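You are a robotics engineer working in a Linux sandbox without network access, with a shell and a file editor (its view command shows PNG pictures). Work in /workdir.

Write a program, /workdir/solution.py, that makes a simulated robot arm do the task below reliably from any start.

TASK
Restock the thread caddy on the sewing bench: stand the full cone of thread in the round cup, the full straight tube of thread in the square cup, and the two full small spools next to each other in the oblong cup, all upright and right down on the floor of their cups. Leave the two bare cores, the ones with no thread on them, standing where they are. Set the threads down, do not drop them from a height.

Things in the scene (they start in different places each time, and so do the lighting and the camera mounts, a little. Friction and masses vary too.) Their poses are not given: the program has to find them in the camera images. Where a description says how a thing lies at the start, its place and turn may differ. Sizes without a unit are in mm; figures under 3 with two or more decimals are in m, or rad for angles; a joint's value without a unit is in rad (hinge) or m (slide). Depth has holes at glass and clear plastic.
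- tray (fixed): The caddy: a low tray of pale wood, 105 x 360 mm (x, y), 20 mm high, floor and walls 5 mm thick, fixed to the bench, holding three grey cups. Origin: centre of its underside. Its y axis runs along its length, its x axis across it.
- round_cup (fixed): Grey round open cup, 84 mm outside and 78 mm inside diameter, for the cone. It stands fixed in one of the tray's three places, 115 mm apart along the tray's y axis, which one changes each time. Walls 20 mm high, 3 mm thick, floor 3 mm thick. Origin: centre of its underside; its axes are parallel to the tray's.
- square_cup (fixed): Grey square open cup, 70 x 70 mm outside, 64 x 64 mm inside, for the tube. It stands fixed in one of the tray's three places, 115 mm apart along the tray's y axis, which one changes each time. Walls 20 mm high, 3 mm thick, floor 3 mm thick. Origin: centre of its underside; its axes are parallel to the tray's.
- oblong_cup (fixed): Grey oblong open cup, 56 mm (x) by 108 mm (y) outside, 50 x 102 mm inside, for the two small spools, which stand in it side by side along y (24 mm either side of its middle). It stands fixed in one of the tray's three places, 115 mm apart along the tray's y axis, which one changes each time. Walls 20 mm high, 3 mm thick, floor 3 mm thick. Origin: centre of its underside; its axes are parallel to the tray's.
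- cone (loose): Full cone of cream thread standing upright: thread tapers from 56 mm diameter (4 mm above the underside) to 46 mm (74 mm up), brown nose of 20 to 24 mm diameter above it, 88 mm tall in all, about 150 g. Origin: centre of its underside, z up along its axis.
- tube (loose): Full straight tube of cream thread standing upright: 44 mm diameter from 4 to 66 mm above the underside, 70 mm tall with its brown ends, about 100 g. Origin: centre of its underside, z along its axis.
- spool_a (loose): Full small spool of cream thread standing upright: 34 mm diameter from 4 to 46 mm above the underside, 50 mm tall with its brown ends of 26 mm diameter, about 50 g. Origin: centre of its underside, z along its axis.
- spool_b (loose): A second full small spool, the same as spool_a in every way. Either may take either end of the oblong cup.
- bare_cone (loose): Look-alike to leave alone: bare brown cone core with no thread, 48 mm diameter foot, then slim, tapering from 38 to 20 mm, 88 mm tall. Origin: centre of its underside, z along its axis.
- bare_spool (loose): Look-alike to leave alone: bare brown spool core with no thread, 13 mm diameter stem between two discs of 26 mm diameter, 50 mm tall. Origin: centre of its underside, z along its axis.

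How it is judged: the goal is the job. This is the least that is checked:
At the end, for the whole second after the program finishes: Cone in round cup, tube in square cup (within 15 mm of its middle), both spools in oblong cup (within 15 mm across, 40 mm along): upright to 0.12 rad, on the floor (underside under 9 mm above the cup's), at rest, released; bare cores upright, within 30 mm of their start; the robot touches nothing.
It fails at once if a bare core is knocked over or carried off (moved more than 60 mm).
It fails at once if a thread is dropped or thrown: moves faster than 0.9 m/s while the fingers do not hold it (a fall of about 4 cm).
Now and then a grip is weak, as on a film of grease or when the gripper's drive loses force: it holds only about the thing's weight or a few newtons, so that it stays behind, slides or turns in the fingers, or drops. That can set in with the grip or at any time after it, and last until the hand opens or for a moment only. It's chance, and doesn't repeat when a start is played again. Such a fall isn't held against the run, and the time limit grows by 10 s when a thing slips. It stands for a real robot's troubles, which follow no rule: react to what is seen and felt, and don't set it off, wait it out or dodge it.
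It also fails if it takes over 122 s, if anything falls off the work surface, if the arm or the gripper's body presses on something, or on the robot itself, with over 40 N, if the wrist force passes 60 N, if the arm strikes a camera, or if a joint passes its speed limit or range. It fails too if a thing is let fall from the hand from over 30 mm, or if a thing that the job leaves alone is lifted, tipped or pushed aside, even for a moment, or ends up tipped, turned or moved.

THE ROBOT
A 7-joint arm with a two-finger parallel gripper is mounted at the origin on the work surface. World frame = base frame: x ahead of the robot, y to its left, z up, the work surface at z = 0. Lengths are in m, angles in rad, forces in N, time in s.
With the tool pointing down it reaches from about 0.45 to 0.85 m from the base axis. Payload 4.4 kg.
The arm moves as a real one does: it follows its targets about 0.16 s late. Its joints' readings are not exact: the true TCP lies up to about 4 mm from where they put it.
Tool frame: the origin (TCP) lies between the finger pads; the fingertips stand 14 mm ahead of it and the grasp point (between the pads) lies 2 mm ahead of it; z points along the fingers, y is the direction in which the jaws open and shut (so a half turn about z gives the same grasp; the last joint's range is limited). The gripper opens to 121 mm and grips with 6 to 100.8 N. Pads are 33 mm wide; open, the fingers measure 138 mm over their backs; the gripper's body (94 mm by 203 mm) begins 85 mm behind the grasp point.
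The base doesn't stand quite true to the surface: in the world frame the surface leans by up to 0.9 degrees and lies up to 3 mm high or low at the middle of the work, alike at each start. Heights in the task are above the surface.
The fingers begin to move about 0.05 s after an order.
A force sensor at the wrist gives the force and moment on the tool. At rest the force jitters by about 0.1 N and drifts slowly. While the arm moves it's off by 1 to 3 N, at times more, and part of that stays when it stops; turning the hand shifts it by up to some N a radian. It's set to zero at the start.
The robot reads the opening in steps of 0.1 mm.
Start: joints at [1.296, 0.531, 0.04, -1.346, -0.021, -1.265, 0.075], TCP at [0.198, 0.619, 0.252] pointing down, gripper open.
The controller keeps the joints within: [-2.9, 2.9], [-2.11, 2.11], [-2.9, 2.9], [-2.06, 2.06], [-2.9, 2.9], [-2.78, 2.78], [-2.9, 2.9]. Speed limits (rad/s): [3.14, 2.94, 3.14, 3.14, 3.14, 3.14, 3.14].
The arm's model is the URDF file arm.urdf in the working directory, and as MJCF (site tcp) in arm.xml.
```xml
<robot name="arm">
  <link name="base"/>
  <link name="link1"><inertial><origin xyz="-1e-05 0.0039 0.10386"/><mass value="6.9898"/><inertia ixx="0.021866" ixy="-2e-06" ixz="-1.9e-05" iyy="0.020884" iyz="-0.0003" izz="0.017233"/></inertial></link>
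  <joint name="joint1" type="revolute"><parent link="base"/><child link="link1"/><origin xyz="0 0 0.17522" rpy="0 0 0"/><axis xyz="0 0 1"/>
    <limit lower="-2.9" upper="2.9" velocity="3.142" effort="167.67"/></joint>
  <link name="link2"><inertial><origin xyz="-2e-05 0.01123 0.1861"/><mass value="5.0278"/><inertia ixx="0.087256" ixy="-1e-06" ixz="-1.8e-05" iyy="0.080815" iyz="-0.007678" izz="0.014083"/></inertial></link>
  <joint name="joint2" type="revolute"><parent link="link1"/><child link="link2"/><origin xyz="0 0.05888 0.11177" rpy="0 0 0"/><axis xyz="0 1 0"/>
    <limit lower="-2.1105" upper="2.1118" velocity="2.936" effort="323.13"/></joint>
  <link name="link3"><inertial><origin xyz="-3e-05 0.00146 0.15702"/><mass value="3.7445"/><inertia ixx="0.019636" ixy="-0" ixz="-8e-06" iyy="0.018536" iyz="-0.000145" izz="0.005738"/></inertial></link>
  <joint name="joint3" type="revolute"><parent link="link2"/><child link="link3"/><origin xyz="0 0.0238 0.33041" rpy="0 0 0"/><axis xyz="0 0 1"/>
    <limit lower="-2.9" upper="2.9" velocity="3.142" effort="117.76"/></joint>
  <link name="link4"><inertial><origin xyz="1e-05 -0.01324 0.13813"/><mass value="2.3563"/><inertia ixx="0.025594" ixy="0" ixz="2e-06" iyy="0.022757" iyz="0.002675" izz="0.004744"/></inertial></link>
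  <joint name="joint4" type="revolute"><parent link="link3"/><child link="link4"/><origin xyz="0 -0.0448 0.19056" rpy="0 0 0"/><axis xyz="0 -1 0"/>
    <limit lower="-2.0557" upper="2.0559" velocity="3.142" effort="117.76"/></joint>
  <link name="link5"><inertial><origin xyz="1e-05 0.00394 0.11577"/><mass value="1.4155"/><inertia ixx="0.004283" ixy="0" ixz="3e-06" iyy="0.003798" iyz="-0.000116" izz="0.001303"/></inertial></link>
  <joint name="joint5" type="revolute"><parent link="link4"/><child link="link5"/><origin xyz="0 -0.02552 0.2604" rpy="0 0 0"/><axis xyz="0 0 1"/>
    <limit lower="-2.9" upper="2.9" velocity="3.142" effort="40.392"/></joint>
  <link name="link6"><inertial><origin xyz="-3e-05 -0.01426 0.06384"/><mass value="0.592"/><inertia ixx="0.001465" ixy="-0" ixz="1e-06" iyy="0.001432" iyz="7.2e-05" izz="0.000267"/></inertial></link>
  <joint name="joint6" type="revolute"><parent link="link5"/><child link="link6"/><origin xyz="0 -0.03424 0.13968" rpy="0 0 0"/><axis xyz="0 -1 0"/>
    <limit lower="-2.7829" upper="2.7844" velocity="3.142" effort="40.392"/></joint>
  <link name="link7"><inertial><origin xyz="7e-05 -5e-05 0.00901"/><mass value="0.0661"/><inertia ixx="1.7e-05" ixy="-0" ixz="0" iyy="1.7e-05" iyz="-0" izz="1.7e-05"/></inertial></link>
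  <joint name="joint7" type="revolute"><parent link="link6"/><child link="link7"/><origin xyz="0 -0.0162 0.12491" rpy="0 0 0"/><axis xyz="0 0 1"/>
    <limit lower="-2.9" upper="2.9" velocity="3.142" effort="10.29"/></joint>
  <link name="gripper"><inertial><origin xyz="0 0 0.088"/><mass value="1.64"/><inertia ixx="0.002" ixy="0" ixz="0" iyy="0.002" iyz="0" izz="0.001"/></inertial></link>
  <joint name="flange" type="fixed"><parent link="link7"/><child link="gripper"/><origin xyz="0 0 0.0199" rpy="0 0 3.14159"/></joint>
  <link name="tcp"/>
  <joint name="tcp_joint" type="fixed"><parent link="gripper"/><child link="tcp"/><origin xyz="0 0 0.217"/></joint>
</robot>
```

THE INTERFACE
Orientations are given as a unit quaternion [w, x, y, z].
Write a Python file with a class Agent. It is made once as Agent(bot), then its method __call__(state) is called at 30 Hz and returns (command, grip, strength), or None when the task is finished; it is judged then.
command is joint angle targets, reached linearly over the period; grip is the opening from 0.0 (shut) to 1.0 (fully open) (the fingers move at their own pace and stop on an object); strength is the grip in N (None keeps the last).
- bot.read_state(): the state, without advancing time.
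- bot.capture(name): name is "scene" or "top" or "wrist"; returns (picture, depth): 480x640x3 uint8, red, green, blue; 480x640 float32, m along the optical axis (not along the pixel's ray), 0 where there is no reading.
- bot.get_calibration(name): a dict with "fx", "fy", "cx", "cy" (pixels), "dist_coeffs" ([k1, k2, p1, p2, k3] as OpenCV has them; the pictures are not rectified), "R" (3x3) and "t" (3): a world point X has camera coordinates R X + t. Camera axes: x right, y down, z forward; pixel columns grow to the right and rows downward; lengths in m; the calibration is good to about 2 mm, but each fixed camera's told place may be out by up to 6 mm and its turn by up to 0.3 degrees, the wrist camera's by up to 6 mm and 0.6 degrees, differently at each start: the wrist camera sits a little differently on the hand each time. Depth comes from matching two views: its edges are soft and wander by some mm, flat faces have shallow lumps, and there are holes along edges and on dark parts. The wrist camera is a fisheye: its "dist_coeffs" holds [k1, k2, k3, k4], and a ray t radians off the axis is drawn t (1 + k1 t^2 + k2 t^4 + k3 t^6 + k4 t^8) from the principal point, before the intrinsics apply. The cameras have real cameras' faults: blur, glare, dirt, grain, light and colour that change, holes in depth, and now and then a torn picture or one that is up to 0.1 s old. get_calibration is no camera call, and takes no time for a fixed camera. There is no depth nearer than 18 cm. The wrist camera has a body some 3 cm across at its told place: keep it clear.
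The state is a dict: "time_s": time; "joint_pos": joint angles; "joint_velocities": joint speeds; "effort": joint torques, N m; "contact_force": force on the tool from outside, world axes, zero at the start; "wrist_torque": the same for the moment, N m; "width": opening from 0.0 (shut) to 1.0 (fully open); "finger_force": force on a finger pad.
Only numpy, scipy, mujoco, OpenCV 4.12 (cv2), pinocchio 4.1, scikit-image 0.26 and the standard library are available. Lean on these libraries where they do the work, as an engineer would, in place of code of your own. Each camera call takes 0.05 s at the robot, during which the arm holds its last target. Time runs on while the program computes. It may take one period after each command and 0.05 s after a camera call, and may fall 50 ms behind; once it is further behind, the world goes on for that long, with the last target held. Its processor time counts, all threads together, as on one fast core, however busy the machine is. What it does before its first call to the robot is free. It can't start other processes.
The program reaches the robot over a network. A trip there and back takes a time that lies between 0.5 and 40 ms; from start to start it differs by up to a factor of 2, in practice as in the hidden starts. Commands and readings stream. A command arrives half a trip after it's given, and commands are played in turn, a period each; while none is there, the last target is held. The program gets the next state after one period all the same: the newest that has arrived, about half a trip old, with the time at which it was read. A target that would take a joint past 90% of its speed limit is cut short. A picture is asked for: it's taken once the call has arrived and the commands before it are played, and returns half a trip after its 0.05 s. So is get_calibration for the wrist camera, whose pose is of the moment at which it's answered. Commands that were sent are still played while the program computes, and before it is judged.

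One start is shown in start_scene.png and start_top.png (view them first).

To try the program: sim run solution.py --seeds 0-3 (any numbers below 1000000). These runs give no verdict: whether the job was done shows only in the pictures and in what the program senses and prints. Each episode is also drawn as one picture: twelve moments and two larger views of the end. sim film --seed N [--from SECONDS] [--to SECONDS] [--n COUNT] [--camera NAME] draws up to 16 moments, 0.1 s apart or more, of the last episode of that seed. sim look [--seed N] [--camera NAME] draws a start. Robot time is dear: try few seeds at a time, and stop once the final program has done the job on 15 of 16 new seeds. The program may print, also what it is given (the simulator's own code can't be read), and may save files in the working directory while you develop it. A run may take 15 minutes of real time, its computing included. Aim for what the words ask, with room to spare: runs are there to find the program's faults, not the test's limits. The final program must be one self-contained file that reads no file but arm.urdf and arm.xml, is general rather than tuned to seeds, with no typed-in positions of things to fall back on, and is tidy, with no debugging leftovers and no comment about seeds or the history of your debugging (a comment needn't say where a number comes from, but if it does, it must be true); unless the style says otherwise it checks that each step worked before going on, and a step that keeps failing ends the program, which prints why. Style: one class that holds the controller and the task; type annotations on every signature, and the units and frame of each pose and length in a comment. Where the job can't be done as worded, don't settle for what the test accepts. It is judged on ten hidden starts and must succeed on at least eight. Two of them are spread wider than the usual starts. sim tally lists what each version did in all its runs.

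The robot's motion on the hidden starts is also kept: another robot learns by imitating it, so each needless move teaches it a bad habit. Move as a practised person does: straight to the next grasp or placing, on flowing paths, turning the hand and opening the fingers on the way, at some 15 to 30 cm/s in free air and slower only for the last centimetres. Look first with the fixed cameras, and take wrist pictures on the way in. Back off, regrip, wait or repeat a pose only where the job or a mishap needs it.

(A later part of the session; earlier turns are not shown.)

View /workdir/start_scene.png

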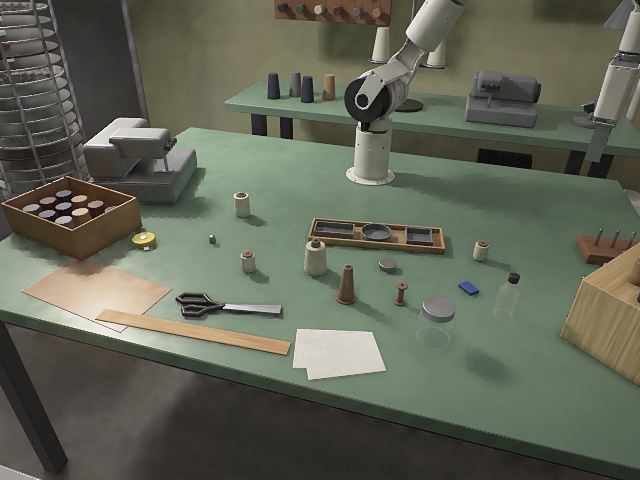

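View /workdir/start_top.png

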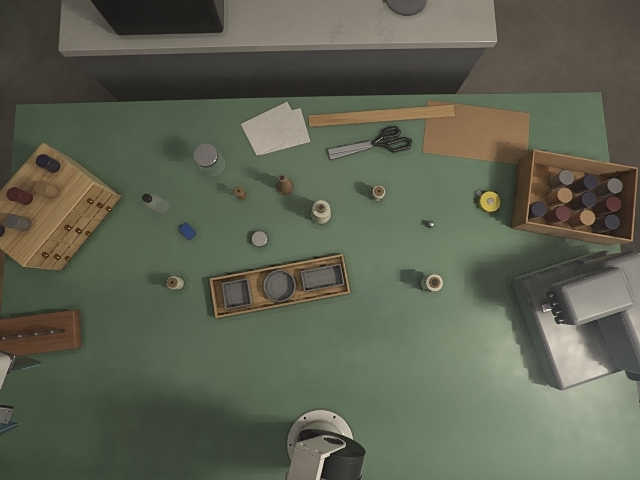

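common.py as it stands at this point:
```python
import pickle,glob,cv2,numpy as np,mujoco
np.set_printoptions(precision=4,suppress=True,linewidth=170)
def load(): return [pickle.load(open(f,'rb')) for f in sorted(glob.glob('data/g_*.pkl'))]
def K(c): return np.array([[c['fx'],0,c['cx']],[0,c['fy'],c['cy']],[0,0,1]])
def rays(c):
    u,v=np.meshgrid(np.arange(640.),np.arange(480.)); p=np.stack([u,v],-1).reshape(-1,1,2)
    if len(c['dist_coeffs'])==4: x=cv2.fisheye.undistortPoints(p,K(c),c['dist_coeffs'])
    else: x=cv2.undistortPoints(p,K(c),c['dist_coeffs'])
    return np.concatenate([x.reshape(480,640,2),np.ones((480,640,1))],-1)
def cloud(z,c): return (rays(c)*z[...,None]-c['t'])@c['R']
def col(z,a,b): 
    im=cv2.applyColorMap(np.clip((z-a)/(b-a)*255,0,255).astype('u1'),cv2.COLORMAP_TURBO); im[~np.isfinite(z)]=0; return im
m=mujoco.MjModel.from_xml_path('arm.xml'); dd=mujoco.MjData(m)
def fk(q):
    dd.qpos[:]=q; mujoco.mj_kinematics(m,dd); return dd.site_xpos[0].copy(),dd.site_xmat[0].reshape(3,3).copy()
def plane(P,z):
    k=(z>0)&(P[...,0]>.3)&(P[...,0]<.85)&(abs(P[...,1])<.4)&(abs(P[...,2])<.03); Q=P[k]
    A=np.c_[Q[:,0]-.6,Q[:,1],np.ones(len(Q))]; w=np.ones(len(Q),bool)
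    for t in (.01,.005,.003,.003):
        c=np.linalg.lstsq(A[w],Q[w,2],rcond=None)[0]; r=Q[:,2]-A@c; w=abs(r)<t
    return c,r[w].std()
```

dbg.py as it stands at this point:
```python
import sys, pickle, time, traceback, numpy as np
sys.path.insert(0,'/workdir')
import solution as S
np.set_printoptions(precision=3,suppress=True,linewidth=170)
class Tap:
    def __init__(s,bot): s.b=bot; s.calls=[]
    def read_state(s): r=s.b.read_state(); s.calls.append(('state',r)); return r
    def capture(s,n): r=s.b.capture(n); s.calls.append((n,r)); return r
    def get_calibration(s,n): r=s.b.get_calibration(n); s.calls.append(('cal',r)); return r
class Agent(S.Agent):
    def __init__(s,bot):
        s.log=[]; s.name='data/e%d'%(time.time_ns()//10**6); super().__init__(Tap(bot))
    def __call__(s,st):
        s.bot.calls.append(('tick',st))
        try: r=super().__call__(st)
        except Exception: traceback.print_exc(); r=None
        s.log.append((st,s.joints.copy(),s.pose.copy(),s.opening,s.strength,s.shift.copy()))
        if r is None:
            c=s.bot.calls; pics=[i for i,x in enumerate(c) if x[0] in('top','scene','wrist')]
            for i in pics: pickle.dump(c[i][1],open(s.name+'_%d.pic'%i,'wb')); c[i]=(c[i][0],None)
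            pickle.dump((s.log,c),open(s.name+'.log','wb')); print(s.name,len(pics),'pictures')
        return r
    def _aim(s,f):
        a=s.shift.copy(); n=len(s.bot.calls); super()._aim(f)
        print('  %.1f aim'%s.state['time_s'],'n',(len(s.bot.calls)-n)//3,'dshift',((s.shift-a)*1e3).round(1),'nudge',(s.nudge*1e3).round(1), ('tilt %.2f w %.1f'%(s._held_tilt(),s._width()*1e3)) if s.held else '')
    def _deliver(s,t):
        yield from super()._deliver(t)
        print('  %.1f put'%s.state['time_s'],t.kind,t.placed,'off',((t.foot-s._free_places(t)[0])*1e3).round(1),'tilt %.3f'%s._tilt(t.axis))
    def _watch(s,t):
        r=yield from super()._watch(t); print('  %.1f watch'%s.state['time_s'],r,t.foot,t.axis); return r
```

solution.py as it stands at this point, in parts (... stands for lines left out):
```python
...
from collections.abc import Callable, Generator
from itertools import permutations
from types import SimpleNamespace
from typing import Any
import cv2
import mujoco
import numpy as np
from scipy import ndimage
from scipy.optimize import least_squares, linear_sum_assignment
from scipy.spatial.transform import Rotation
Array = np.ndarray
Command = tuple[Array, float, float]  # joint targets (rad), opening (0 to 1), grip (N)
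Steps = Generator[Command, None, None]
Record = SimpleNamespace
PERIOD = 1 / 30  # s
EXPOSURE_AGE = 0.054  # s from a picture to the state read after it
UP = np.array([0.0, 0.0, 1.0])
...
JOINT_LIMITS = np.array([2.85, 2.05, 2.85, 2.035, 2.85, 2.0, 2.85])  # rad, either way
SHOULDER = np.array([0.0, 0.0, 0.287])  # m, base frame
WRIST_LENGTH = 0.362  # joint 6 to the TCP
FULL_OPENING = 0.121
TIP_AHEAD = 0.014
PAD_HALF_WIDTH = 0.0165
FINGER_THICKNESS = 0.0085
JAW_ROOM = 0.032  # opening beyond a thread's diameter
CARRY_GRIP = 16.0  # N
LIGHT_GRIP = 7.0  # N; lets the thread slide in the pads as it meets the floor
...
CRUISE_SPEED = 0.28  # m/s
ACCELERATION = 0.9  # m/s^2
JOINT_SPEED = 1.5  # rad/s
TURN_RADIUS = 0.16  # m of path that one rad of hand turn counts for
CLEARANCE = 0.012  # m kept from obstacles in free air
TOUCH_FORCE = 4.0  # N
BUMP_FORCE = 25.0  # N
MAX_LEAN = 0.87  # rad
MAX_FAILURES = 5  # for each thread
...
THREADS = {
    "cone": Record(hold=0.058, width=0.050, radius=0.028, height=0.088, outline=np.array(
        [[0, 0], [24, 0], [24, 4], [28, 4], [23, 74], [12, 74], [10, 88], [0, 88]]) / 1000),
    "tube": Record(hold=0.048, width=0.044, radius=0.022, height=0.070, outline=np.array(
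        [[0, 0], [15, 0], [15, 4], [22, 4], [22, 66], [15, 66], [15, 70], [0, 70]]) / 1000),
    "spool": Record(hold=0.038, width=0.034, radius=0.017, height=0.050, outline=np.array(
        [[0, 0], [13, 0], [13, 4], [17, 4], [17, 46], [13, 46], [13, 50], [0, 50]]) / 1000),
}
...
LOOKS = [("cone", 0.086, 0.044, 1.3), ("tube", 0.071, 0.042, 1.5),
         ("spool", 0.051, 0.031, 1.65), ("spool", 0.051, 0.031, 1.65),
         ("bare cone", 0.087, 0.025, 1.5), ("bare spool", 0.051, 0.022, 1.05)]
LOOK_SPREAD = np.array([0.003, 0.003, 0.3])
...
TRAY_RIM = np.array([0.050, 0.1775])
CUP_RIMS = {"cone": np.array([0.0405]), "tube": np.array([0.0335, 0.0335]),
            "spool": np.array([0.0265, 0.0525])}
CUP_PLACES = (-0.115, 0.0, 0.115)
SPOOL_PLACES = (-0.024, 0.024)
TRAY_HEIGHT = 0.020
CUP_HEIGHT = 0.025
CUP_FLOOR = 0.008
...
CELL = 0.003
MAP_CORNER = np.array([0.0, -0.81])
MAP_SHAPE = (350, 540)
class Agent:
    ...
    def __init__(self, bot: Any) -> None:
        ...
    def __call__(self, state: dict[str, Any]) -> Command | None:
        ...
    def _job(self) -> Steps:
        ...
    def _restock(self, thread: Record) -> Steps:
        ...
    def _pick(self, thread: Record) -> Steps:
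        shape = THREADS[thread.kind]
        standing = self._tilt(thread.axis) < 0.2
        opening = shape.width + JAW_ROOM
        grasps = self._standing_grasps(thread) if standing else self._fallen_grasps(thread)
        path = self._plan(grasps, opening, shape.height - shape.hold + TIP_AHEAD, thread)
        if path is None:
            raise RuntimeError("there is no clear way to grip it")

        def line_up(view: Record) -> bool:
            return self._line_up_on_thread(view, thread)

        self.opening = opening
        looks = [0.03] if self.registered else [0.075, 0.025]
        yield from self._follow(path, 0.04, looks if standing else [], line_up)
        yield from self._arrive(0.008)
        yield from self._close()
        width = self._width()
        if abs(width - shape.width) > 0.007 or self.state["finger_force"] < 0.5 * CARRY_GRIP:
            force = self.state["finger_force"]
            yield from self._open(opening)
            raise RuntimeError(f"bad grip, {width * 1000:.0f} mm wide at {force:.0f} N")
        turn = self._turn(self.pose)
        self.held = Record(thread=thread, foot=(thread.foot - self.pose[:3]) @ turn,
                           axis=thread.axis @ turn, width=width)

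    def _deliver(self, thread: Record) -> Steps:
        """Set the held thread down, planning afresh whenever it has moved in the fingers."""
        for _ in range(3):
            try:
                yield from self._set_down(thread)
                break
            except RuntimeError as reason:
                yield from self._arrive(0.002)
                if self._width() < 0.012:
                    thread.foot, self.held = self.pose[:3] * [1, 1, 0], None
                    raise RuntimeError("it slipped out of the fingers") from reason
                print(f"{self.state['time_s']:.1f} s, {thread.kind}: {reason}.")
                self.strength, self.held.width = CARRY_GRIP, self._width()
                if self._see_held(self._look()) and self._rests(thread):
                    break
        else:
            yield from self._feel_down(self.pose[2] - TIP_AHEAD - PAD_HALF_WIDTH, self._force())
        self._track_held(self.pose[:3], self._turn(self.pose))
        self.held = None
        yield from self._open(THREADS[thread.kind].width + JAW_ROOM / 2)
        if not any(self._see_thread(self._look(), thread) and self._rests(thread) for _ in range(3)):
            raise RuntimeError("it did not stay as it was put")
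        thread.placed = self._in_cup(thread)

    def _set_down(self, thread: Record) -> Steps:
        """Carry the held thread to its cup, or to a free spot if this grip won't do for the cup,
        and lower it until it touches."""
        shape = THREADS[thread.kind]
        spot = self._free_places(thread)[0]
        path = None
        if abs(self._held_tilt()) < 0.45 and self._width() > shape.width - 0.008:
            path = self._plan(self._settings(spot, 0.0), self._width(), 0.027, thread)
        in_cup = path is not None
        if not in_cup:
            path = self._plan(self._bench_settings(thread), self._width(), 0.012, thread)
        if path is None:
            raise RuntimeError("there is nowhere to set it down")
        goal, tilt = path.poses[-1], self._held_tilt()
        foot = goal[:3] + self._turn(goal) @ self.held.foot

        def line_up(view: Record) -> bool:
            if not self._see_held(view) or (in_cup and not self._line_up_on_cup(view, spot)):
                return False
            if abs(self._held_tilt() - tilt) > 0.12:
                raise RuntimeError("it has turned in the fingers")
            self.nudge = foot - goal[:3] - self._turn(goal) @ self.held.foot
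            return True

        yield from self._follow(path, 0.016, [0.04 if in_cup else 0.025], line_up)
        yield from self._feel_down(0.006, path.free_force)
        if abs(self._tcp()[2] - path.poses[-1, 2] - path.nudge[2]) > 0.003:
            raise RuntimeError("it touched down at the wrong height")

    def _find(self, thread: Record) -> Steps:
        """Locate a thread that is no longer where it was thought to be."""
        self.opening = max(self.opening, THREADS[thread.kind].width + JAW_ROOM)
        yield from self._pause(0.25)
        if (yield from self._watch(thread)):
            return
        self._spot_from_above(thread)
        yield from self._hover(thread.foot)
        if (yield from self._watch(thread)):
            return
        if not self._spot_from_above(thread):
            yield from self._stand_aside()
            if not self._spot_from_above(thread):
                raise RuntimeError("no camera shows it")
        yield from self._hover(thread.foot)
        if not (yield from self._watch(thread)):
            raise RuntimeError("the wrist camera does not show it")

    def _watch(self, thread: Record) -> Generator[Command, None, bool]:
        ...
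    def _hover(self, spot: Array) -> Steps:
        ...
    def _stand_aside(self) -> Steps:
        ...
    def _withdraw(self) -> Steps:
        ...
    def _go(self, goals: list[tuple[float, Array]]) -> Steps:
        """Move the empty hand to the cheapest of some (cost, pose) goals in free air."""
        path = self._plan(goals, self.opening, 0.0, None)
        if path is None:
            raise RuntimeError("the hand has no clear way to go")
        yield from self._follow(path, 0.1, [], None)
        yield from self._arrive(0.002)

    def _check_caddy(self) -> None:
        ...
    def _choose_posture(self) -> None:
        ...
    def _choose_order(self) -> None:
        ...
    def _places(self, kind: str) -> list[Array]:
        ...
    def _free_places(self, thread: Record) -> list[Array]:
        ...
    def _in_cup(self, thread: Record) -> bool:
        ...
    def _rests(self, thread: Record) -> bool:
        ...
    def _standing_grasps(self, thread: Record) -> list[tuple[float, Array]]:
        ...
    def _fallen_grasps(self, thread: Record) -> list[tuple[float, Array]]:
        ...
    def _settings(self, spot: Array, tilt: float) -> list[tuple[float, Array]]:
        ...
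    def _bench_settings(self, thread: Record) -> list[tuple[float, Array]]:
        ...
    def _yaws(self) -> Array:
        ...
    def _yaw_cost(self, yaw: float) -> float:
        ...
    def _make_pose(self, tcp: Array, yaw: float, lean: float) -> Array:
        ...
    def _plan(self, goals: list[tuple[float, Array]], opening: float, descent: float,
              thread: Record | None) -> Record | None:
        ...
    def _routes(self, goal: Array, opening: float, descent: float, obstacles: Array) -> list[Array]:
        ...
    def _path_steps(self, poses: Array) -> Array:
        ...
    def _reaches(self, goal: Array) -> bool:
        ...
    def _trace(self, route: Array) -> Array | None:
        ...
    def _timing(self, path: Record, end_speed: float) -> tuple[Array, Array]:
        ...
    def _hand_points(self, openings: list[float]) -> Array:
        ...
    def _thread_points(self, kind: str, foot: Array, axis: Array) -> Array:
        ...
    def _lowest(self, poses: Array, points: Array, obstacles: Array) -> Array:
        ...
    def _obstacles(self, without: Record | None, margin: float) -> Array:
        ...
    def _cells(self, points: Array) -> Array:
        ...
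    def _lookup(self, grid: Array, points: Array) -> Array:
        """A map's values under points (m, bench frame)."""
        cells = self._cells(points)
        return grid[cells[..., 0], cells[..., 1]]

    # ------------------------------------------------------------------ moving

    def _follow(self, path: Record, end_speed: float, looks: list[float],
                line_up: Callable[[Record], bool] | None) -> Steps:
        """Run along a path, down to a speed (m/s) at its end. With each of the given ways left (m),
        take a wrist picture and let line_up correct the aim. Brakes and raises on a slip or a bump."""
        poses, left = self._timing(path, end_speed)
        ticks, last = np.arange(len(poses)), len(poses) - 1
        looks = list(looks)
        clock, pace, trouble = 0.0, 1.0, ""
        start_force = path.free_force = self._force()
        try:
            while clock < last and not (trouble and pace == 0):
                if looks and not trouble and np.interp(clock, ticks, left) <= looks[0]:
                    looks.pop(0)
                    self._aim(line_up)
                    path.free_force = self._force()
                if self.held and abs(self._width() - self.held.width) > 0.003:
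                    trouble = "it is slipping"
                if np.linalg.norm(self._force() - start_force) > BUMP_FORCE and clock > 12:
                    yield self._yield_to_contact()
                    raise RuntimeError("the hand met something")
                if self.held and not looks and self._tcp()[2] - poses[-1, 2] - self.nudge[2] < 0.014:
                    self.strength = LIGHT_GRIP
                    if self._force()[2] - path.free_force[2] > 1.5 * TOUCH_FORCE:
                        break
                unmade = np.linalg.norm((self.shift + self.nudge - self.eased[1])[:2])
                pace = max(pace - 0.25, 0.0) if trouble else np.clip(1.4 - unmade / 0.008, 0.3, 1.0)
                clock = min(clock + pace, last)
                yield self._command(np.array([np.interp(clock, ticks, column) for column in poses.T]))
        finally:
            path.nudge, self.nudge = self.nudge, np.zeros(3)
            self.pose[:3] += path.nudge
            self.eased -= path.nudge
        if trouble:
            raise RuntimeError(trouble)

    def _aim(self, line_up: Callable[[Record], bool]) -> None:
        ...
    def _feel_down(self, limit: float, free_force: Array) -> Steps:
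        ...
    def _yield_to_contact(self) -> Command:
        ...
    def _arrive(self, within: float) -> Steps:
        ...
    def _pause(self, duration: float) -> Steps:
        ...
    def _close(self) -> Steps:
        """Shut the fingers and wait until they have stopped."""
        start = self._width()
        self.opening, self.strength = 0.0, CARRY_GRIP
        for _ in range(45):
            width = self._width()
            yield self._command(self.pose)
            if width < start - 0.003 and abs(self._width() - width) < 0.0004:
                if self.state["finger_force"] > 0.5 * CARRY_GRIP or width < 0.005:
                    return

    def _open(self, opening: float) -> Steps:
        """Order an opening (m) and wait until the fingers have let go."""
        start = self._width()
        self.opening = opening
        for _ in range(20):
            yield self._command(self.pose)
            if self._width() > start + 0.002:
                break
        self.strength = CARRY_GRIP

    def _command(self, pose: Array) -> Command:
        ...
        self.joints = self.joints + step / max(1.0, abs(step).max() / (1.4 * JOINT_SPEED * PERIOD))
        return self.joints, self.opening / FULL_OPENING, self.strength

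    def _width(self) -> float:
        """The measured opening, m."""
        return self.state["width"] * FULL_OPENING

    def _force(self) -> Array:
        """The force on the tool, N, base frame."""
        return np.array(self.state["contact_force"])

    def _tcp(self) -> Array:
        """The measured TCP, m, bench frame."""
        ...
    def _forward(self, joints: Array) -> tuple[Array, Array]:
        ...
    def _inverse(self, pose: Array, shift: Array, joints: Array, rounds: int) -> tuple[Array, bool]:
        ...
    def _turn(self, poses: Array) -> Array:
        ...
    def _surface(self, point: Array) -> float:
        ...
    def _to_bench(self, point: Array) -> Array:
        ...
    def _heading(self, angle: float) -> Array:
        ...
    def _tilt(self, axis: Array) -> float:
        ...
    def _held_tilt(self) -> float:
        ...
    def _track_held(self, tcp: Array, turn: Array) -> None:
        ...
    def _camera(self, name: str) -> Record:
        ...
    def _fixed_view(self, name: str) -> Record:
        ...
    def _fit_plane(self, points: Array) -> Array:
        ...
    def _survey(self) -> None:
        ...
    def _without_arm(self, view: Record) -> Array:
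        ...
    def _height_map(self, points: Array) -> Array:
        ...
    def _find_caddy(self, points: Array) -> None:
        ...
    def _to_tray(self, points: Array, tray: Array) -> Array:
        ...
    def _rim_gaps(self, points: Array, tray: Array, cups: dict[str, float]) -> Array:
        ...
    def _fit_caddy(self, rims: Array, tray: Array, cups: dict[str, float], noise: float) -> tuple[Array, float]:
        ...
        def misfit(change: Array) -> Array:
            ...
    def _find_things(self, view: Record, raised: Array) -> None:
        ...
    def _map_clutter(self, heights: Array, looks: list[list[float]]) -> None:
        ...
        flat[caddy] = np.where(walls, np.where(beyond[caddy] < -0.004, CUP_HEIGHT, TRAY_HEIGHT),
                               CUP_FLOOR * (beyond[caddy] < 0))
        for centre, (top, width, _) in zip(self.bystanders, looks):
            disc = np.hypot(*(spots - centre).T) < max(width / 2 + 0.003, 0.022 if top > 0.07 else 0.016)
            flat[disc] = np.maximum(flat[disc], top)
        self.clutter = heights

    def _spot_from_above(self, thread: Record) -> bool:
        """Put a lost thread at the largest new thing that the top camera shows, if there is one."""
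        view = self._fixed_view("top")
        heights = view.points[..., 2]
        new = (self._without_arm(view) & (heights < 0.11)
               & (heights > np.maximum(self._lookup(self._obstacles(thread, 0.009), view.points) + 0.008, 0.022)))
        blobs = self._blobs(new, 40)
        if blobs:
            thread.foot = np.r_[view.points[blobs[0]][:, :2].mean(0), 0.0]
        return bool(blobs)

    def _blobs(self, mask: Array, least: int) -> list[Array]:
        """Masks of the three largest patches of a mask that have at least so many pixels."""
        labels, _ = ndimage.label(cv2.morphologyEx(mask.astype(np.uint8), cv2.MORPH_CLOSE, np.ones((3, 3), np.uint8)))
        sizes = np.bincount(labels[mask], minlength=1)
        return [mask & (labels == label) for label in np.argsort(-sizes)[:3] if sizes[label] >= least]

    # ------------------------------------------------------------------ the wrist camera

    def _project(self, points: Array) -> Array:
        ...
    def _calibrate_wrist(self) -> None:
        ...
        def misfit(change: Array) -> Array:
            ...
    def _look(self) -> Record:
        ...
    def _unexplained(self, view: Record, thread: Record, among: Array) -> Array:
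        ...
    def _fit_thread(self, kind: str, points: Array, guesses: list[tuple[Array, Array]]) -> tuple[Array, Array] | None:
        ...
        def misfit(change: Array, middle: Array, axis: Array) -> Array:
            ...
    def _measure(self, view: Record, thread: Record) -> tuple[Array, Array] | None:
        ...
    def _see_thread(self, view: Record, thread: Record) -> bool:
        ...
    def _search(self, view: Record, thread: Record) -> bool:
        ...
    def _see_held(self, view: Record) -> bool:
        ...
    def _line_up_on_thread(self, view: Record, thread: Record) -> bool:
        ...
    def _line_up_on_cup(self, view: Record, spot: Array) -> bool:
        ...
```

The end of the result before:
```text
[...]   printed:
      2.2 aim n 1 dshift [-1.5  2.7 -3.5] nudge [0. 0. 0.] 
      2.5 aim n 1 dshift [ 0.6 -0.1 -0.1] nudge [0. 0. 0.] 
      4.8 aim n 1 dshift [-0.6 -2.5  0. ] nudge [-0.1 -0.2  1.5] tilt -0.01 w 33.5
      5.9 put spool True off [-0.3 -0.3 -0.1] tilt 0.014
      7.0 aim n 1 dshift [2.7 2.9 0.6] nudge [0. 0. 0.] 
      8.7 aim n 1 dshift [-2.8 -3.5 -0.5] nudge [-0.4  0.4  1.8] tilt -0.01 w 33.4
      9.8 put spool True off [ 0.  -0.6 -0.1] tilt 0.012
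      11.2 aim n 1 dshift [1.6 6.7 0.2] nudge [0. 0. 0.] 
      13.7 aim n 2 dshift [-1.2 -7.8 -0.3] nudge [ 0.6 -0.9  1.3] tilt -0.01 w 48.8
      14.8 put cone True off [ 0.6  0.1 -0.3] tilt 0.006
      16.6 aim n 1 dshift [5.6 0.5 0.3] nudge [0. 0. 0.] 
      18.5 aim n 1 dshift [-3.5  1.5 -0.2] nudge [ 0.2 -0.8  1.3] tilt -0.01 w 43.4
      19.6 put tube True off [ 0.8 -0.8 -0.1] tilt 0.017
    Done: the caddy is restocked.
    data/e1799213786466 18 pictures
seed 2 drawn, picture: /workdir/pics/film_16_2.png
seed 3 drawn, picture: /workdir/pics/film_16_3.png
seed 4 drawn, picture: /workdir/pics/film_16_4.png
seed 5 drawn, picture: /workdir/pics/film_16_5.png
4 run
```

```bash
cd /workdir; sed -i "s/s.name='data\/e%d'%(time.time_ns()\/\/10\*\*6)/s.name='data\/e%d'%(time.time_ns()\/\/10**3)/" dbg.py; cat > replay.py <<'E'
from common import *
import solution as S, sys
class Rb:
    def __init__(s,name): s.name=name; s.log,s.c=pickle.load(open(name+'.log','rb')); s.i=0
    def nxt(s,k):
        if s.c[s.i][0]!=k:
            j=s.i
            while s.c[s.i][0]!=k: s.i+=1
        s.i+=1; return s.c[s.i-1][1]
    def read_state(s): return s.nxt('state')
    def get_calibration(s,n): return s.nxt('cal')
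    def capture(s,n): s.nxt(n); return pickle.load(open(s.name+'_%d.pic'%(s.i-1),'rb'))
def run(cls,name,until=1e9):
    b=Rb(name); a=cls(b)
    while True:
        try: st=b.nxt('tick')
        except IndexError: break
        if st['time_s']>until or a(st) is None: break
    return a
def show(v):
    h=v.points[...,2].copy(); h[~v.usable]=np.nan
    return np.hstack([v.picture[:350,:,::-1],cv2.resize(col(np.nan_to_num(h,nan=-1),-.005,.12)*v.usable[...,None],None,fx=2,fy=2,interpolation=0)[:350]])
E
cat > v.py <<'E'
from replay import *
ims=[]
class A(S.Agent):
    def _look(s):
        v=super()._look()
        if s.state['time_s']<2.3 or 13<s.state['time_s']<14: ims.append(show(v)); print('look %.2f rise %.1f'%(s.state['time_s'],v.rise*1e3),v.tcp,s.threads[0].foot)
        return v
    def _fit_thread(s,k,p,g):
        r=super()._fit_thread(k,p,g)
        if r is None: print('nofit',len(p),p.mean(0))
        return r
a=run(A,'data/e1799213786434',14); 
for l in a.bot.log:
    if 12.0<l[0]['time_s']<13.5: st=l[0]; print('%.2f'%st['time_s'],fk(st['joint_pos'])[0],l[2][:3],st['contact_force'].round(1),'%.1f %.1f'%(st['width']*121,st['finger_force']))
cv2.imwrite('b.png',np.vstack(ims))
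E
python v.py
```

View /workdir/b.png

```text
look 2.11 rise -3.3 [0.3495 0.291  0.1244] [0.3746 0.2359 0.    ]
look 2.20 rise -3.4 [0.3586 0.2707 0.1138] [0.3746 0.2359 0.    ]
13.1 s, spool: it slipped out of the fingers.
look 13.43 rise 1.3 [ 0.5069 -0.074   0.0875] [ 0.4485 -0.0009  0.0081]
look 13.62 rise 1.3 [ 0.5067 -0.0738  0.0874] [ 0.4485 -0.0009  0.0081]
12.01 [ 0.5532 -0.0941  0.033 ] [ 0.5557 -0.0923  0.038 ] [0.1 0.1 0. ] 54.5 0.0
12.04 [ 0.5533 -0.0941  0.0329] [ 0.5557 -0.0923  0.038 ] [ 0.1  0.1 -0.1] 49.4 0.0
12.07 [ 0.5534 -0.0942  0.0328] [ 0.5557 -0.0923  0.038 ] [ 0.2  0.3 -0.1] 44.2 0.0
12.11 [ 0.5535 -0.0942  0.0328] [ 0.5557 -0.0923  0.038 ] [ 0.2  0.3 -0. ] 38.7 0.0
12.14 [ 0.5535 -0.0943  0.0328] [ 0.5557 -0.0923  0.038 ] [ 1.4  0.5 -0.5] 33.6 14.1
12.18 [ 0.5535 -0.0943  0.0328] [ 0.5557 -0.0923  0.0385] [0.2 0.5 0.9] 33.5 16.0
12.21 [ 0.5535 -0.0943  0.0328] [ 0.5557 -0.0923  0.0399] [0.1 0.6 1.8] 33.5 16.0
12.24 [ 0.5535 -0.0943  0.0327] [ 0.5557 -0.0923  0.0424] [0.  0.8 3.1] 33.5 16.0
12.28 [ 0.5535 -0.0943  0.0328] [ 0.5557 -0.0923  0.0457] [-0.2  1.   3.7] 33.5 16.0
12.31 [ 0.5535 -0.0943  0.0328] [ 0.5557 -0.0923  0.0501] [0.  0.9 3.5] 33.5 16.0
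12.34 [ 0.5535 -0.0943  0.0327] [ 0.5557 -0.0923  0.0554] [ 0.2  0.5 -0.5] 33.4 12.0
12.38 [ 0.5534 -0.0945  0.033 ] [ 0.5555 -0.0922  0.0608] [ 1.1  0.5 -1.1] 33.5 3.9
12.41 [ 0.5529 -0.0947  0.0339] [ 0.5541 -0.0916  0.0656] [ 0.5  0.6 -0.9] 33.5 1.6
12.44 [ 0.5522 -0.0948  0.0355] [ 0.5512 -0.0906  0.0701] [ 0.6  0.1 -1.5] 33.5 1.3
12.47 [ 0.5516 -0.095   0.038 ] [ 0.5469 -0.0889  0.0744] [-0.2 -0.5 -1.4] 33.5 1.2
12.51 [ 0.5514 -0.0951  0.0415] [ 0.5411 -0.0867  0.0782] [ 0.6 -1.2 -1.2] 33.5 1.2
12.54 [ 0.5513 -0.0952  0.0456] [ 0.5343 -0.0841  0.0815] [ 0.7 -0.6 -1.3] 33.5 1.2
12.57 [ 0.551  -0.095   0.0502] [ 0.5266 -0.0812  0.0843] [ 1.3 -0.4 -1.6] 33.5 1.2
12.61 [ 0.5503 -0.0945  0.055 ] [ 0.5187 -0.0782  0.0865] [ 1.5 -1.2  0.2] 32.1 0.4
12.64 [ 0.5486 -0.0936  0.0598] [ 0.5127 -0.076   0.0878] [ 1.9 -0.6  1.5] 25.2 0.1
12.68 [ 0.5455 -0.0924  0.0642] [ 0.5087 -0.0744  0.0887] [ 2.1 -0.8  1. ] 18.0 0.0
12.71 [ 0.5408 -0.0906  0.0682] [ 0.5067 -0.0737  0.089 ] [ 1.9 -1.2  1.8] 9.0 0.0
12.74 [ 0.5351 -0.0883  0.0718] [ 0.5067 -0.0737  0.089 ] [ 1.7 -0.   1.7] 4.5 0.0
12.78 [ 0.5291 -0.0859  0.075 ] [ 0.5067 -0.0737  0.089 ] [1.1 1.1 0.8] 2.2 0.0
12.81 [ 0.5234 -0.0835  0.0778] [ 0.5067 -0.0737  0.089 ] [-0.8  1.6  2. ] 1.2 0.0
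12.84 [ 0.5183 -0.0813  0.08  ] [ 0.5067 -0.0737  0.089 ] [-0.8  2.7  1.2] 0.5 0.0
12.88 [ 0.5143 -0.0794  0.0818] [ 0.5067 -0.0737  0.089 ] [-1.9  2.4  1.6] 0.4 0.0
12.91 [ 0.5115 -0.078   0.0831] [ 0.5067 -0.0737  0.089 ] [-1.8  1.3  0.4] 0.4 0.0
12.94 [ 0.5096 -0.0772  0.0839] [ 0.5067 -0.0737  0.089 ] [-1.   0.7  1.2] 0.4 0.0
12.97 [ 0.5082 -0.0766  0.0841] [ 0.5067 -0.0737  0.089 ] [-0.3  0.3  0.5] 0.4 0.0
13.01 [ 0.5073 -0.0764  0.0841] [ 0.5067 -0.0737  0.089 ] [-0.1  0.7  0.2] 0.4 0.0
13.04 [ 0.5066 -0.0763  0.0838] [ 0.5067 -0.0737  0.089 ] [-0.2  0.4  0.3] 0.4 0.0
13.07 [ 0.506  -0.0763  0.0835] [ 0.5067 -0.0737  0.089 ] [0.2 0.1 0. ] 0.4 0.0
13.11 [ 0.5055 -0.0763  0.0833] [ 0.5067 -0.0737  0.089 ] [ 0.4  0.2 -0.2] 0.4 0.0
13.14 [ 0.5052 -0.0763  0.0831] [ 0.5067 -0.0737  0.089 ] [0.3 0.1 0.1] 0.4 0.0
13.18 [ 0.505  -0.0764  0.083 ] [ 0.5067 -0.0737  0.089 ] [ 0.2 -0.   0. ] 0.6 0.0
13.21 [ 0.5048 -0.0764  0.0829] [ 0.5067 -0.0737  0.089 ] [ 0.1  0.  -0.2] 3.1 0.0
13.24 [ 0.5046 -0.0764  0.0829] [ 0.5067 -0.0737  0.089 ] [ 0.   0.2 -0.2] 7.1 0.0
13.28 [ 0.5045 -0.0765  0.0828] [ 0.5067 -0.0737  0.089 ] [0.1 0.4 0.2] 11.9 0.0
13.31 [ 0.5044 -0.0765  0.0828] [ 0.5067 -0.0737  0.089 ] [ 0.1  0.2 -0. ] 17.0 0.0
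13.34 [ 0.5043 -0.0765  0.0828] [ 0.5067 -0.0737  0.089 ] [ 0.1 -0.  -0. ] 22.3 0.0
13.47 [ 0.5041 -0.0764  0.0827] [ 0.5067 -0.0737  0.089 ] [0.  0.1 0.1] 42.8 0.0
```

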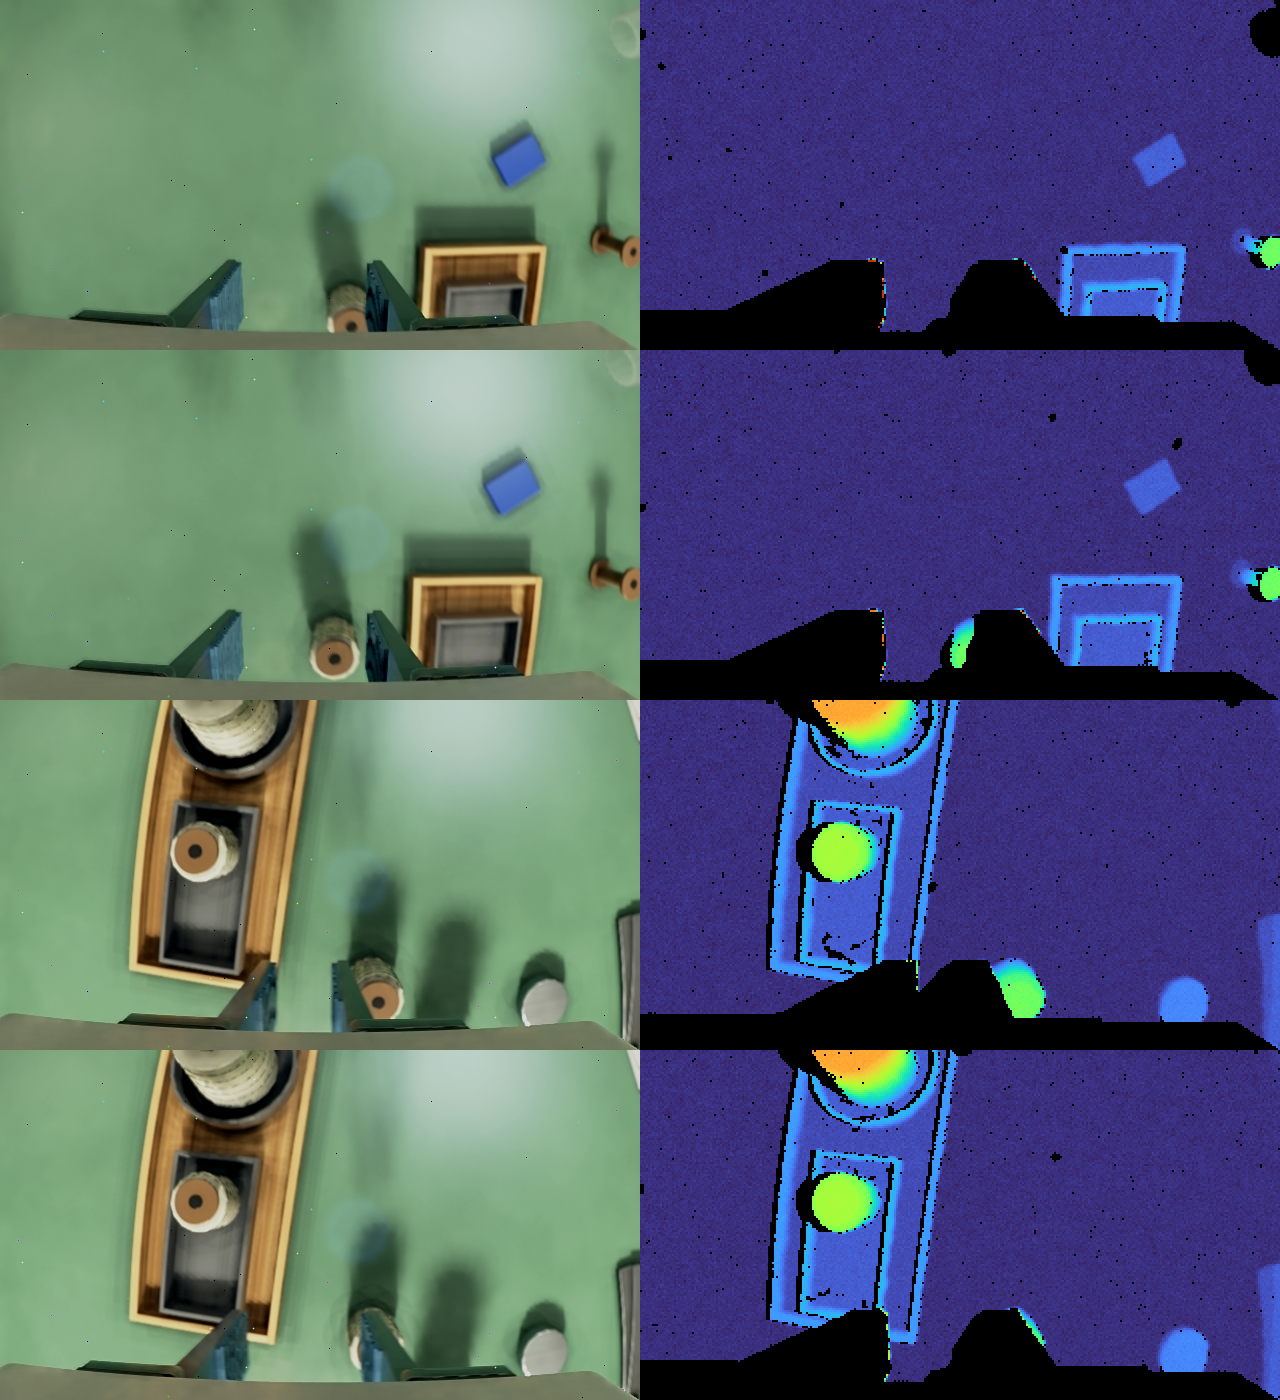

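```bash
cd /workdir; python - <<'E'
s=open('solution.py').read()
def rep(a,b):
    global s
    assert s.count(a)==1,(s.count(a),a); s=s.replace(a,b)
rep('''        opening = shape.width + JAW_ROOM
        grasps = self._standing_grasps(thread) if standing else self._fallen_grasps(thread)
        path = self._plan(grasps, opening, shape.height - shape.hold + TIP_AHEAD, thread)
''','''        doubt = 0.0 if self.registered else 0.022  # extra room while the top camera's error is unknown
        opening = shape.width + JAW_ROOM + doubt
        grasps = self._standing_grasps(thread) if standing else self._fallen_grasps(thread)
        path = self._plan(grasps, opening, shape.height - shape.hold + TIP_AHEAD + 1.5 * doubt, thread)
''')
rep('''        looks = [0.03] if self.registered else [0.075, 0.025]
        yield from self._follow(path, 0.04, looks if standing else [], line_up)
''','''        yield from self._follow(path, 0.04, 0.03 + doubt, line_up if standing else None)
''')
rep("        if abs(width - shape.width) > 0.007 or self.state[\"finger_force\"] < 0.5 * CARRY_GRIP:","        if abs(width - shape.width) > 0.007 or self._grip_is_weak():")
rep("0.016, [0.04 if in_cup else 0.025], line_up)","0.016, 0.04 if in_cup else 0.025, line_up)")
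rep("self._follow(path, 0.1, [], None)","self._follow(path, 0.1, 0.0, None)")
a=s.index("    def _follow("); b=s.index("    def _aim(")
s=s[:a]+'''    def _follow(self, path: Record, end_speed: float, look_at: float,
                line_up: Callable[[Record], bool] | None) -> Steps:
        """Run along a path, down to a speed (m/s) at its end. With the given way left (m), take a
        wrist picture and let line_up correct the aim. Brakes and raises on a slip or a bump."""
        poses, left = self._timing(path, end_speed)
        ticks, last = np.arange(len(poses)), len(poses) - 1
        clock, pace, trouble = 0.0, 1.0, ""
        path.free_force = self._force()
        was_weak = self._grip_is_weak()
        try:
            while clock < last and pace > 0:
                if line_up and not trouble and np.interp(clock, ticks, left) <= look_at:
                    self._aim(line_up)
                    line_up, path.free_force = None, self._force()
                if self.held and not trouble:
                    self._track_held(self._tcp(), self._turn(self.pose))
                    if abs(self._width() - self.held.width) > 0.003:
                        trouble = "it is slipping"
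                    elif line_up and not was_weak and self._grip_is_weak():
                        trouble = "the grip has gone weak"
                if self.held and not line_up and self._tcp()[2] - poses[-1, 2] - self.nudge[2] < 0.014:
                    self.strength = LIGHT_GRIP
                    if self._force()[2] - path.free_force[2] > 1.5 * TOUCH_FORCE:
                        break
                if np.linalg.norm(self._force() - path.free_force) > BUMP_FORCE and clock > 12:
                    yield self._yield_to_contact()
                    raise RuntimeError("the hand met something")
                unmade = np.linalg.norm((self.shift + self.nudge - self.eased[1])[:2])
                pace = max(pace - 0.34, 0.0) if trouble else np.clip(1.4 - unmade / 0.008, 0.3, 1.0)
                clock = min(clock + pace, last)
                yield self._command(np.array([np.interp(clock, ticks, column) for column in poses.T]))
        finally:
            path.nudge, self.nudge = self.nudge, np.zeros(3)
            self.pose[:3] += path.nudge
            self.eased -= path.nudge
        if trouble:
            raise RuntimeError(trouble)

'''+s[b:]
rep('''    def _force(self) -> Array:''','''    def _grip_is_weak(self) -> bool:
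        return self.state["finger_force"] < 0.5 * self.strength

    def _force(self) -> Array:''')
rep('''                if self.state["finger_force"] > 0.5 * CARRY_GRIP or width < 0.005:
                    return
''','''                stalled += 1
                if stalled > 4 or not self._grip_is_weak():
                    return
''')
rep('''        start = self._width()
        self.opening, self.strength = 0.0''','''        start, stalled = self._width(), 0
        self.opening, self.strength = 0.0''')
rep('''                    thread.foot, self.held = self.pose[:3] * [1, 1, 0], None
''','''                    self.held = None
''')
rep('''        if abs(self._held_tilt()) < 0.45 and self._width() > shape.width - 0.008:
''','''        secure = not self._grip_is_weak() and self._width() > shape.width - 0.008
        if abs(self._held_tilt()) < 0.45 and (secure or np.linalg.norm((spot - self.pose[:3])[:2]) < 0.08):
''')
rep('''        self.opening = max(self.opening, THREADS[thread.kind].width + JAW_ROOM)
        yield from self._pause(0.25)
        if (yield from self._watch(thread)):
            return
        self._spot_from_above(thread)
''','''        self.opening = max(self.opening, THREADS[thread.kind].width + JAW_ROOM)
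        yield from self._pause(max(0.1, (self.opening - self._width()) / 0.14))
        if (yield from self._watch(thread)):
            return
''')
a=s.index("    def _spot_from_above("); b=s.index("    def _blobs(")
s=s[:a]+'''    def _spot_from_above(self, thread: Record) -> bool:
        """Put a lost thread at the largest new thing that the top camera shows, if there is one."""
        view = self._fixed_view("top")
        heights = view.points[..., 2]
        known = self._lookup(self._obstacles(thread, 0.009), view.points)
        new = (self._without_arm(view) & (heights < 0.11) & (heights > np.maximum(known + 0.008, 0.022))
               & (np.linalg.norm(view.points[..., :2] - [0.55, 0.0], axis=2) < 0.55))
        for blob in self._blobs(new, 60):
            middle = view.points[blob][:, :2].mean(0)
            if np.linalg.norm(view.points[blob][:, :2] - middle, axis=1).max() < 0.06:
                thread.foot = np.r_[middle, 0.0]
                return True
        return False

'''+s[b:]
open('solution.py','w').write(s)
E
cat > lay.py <<'E'
import sys; sys.path.insert(0,'/workdir')
import dbg, numpy as np, solution as S
KINDS=('spool','tube','cone')
class Agent(dbg.Agent):
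    laying=False
    def _standing_grasps(s,t):
        if not s.laying: return super()._standing_grasps(t)
        tcp=t.foot+t.axis*(S.THREADS[t.kind].height/2+.005)
        return [(s._yaw_cost(y),s._make_pose(tcp,y,l)) for y in s._yaws() for l in (.75,-.75)]
    def _restock(s,t):
        if not hasattr(t,'laid') and t.kind in KINDS:
            t.laid=True; s.laying=True
            yield from s._pick(t); s.laying=False
            room=S.ndimage.distance_transform_edt(s._obstacles(t,0.)<.006)*S.CELL
            sp=np.argwhere(room[::12,::12]>.07)*12*S.CELL+S.MAP_CORNER; sp=sp[abs(np.linalg.norm(sp,axis=1)-.6)<.08]; sp=sp[np.argsort(np.linalg.norm(sp-s.pose[:2],axis=1))[:8]]
            g=[(c+.1*i,p) for i,x in enumerate(sp) for c,p in s._settings(np.r_[x,0],np.copysign(np.pi/2,s._held_tilt()))]
            path=s._plan(g,s._width(),.012,t)
            yield from s._follow(path,.016,0,None); yield from s._feel_down(.006,path.free_force)
            s._track_held(s.pose[:3],s._turn(s.pose)); s.held=None; yield from s._open(.075)
            print('%.1f LAID'%s.state['time_s'],t.kind,t.foot,t.axis); t.truth=t.axis.copy()
            yield from s._go([(abs(y-s.pose[3]),s._make_pose(np.r_[t.foot[:2],.12],y,0.)) for y in s._yaws()])
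            t.lost=True; t.axis=S.UP
        yield from super()._restock(t)
E
sim run lay.py --seeds 6-6
```

```text
seed 6: ran (5.11 s, 0.11 s of it while the program computed)
  peaks (forces smoothed over 0.04 s; joint_speed as a share of its limit): {'wrist_N': 5.82, 'joint_speed': 0.2}
  printed:
    Traceback (most recent call last):
      File "/workdir/dbg.py", line 15, in __call__
        try: r=super().__call__(st)
               ~~~~~~~~~~~~~~~~^^^^
      File "/workdir/solution.py", line 125, in __call__
        return next(self.steps, None)
      File "/workdir/solution.py", line 138, in _job
        yield from self._restock(thread)
      File "/workdir/lay.py", line 18, in _restock
        yield from s._follow(path,.016,0,None); yield from s._feel_down(.006,path.free_force)
        ^^^^^^^^^^^^^^^^^^^^^^^^^^^^^^^^^^^^^^
      File "/workdir/solution.py", line 605, in _follow
        poses, left = self._timing(path, end_speed)
                      ~~~~~~~~~~~~^^^^^^^^^^^^^^^^^
      File "/workdir/solution.py", line 531, in _timing
        steps = np.maximum(self._path_steps(path.poses), 1e-6)
                                            ^^^^^^^^^^
    AttributeError: 'NoneType' object has no attribute 'poses'
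      2.7 aim n 1 dshift [ 3.2  0.9 -3.3] nudge [0. 0. 0.] 
    data/e1799213910416180 3 pictures
seed 6 drawn, picture: /workdir/pics/film_17_6.png
1 run
```

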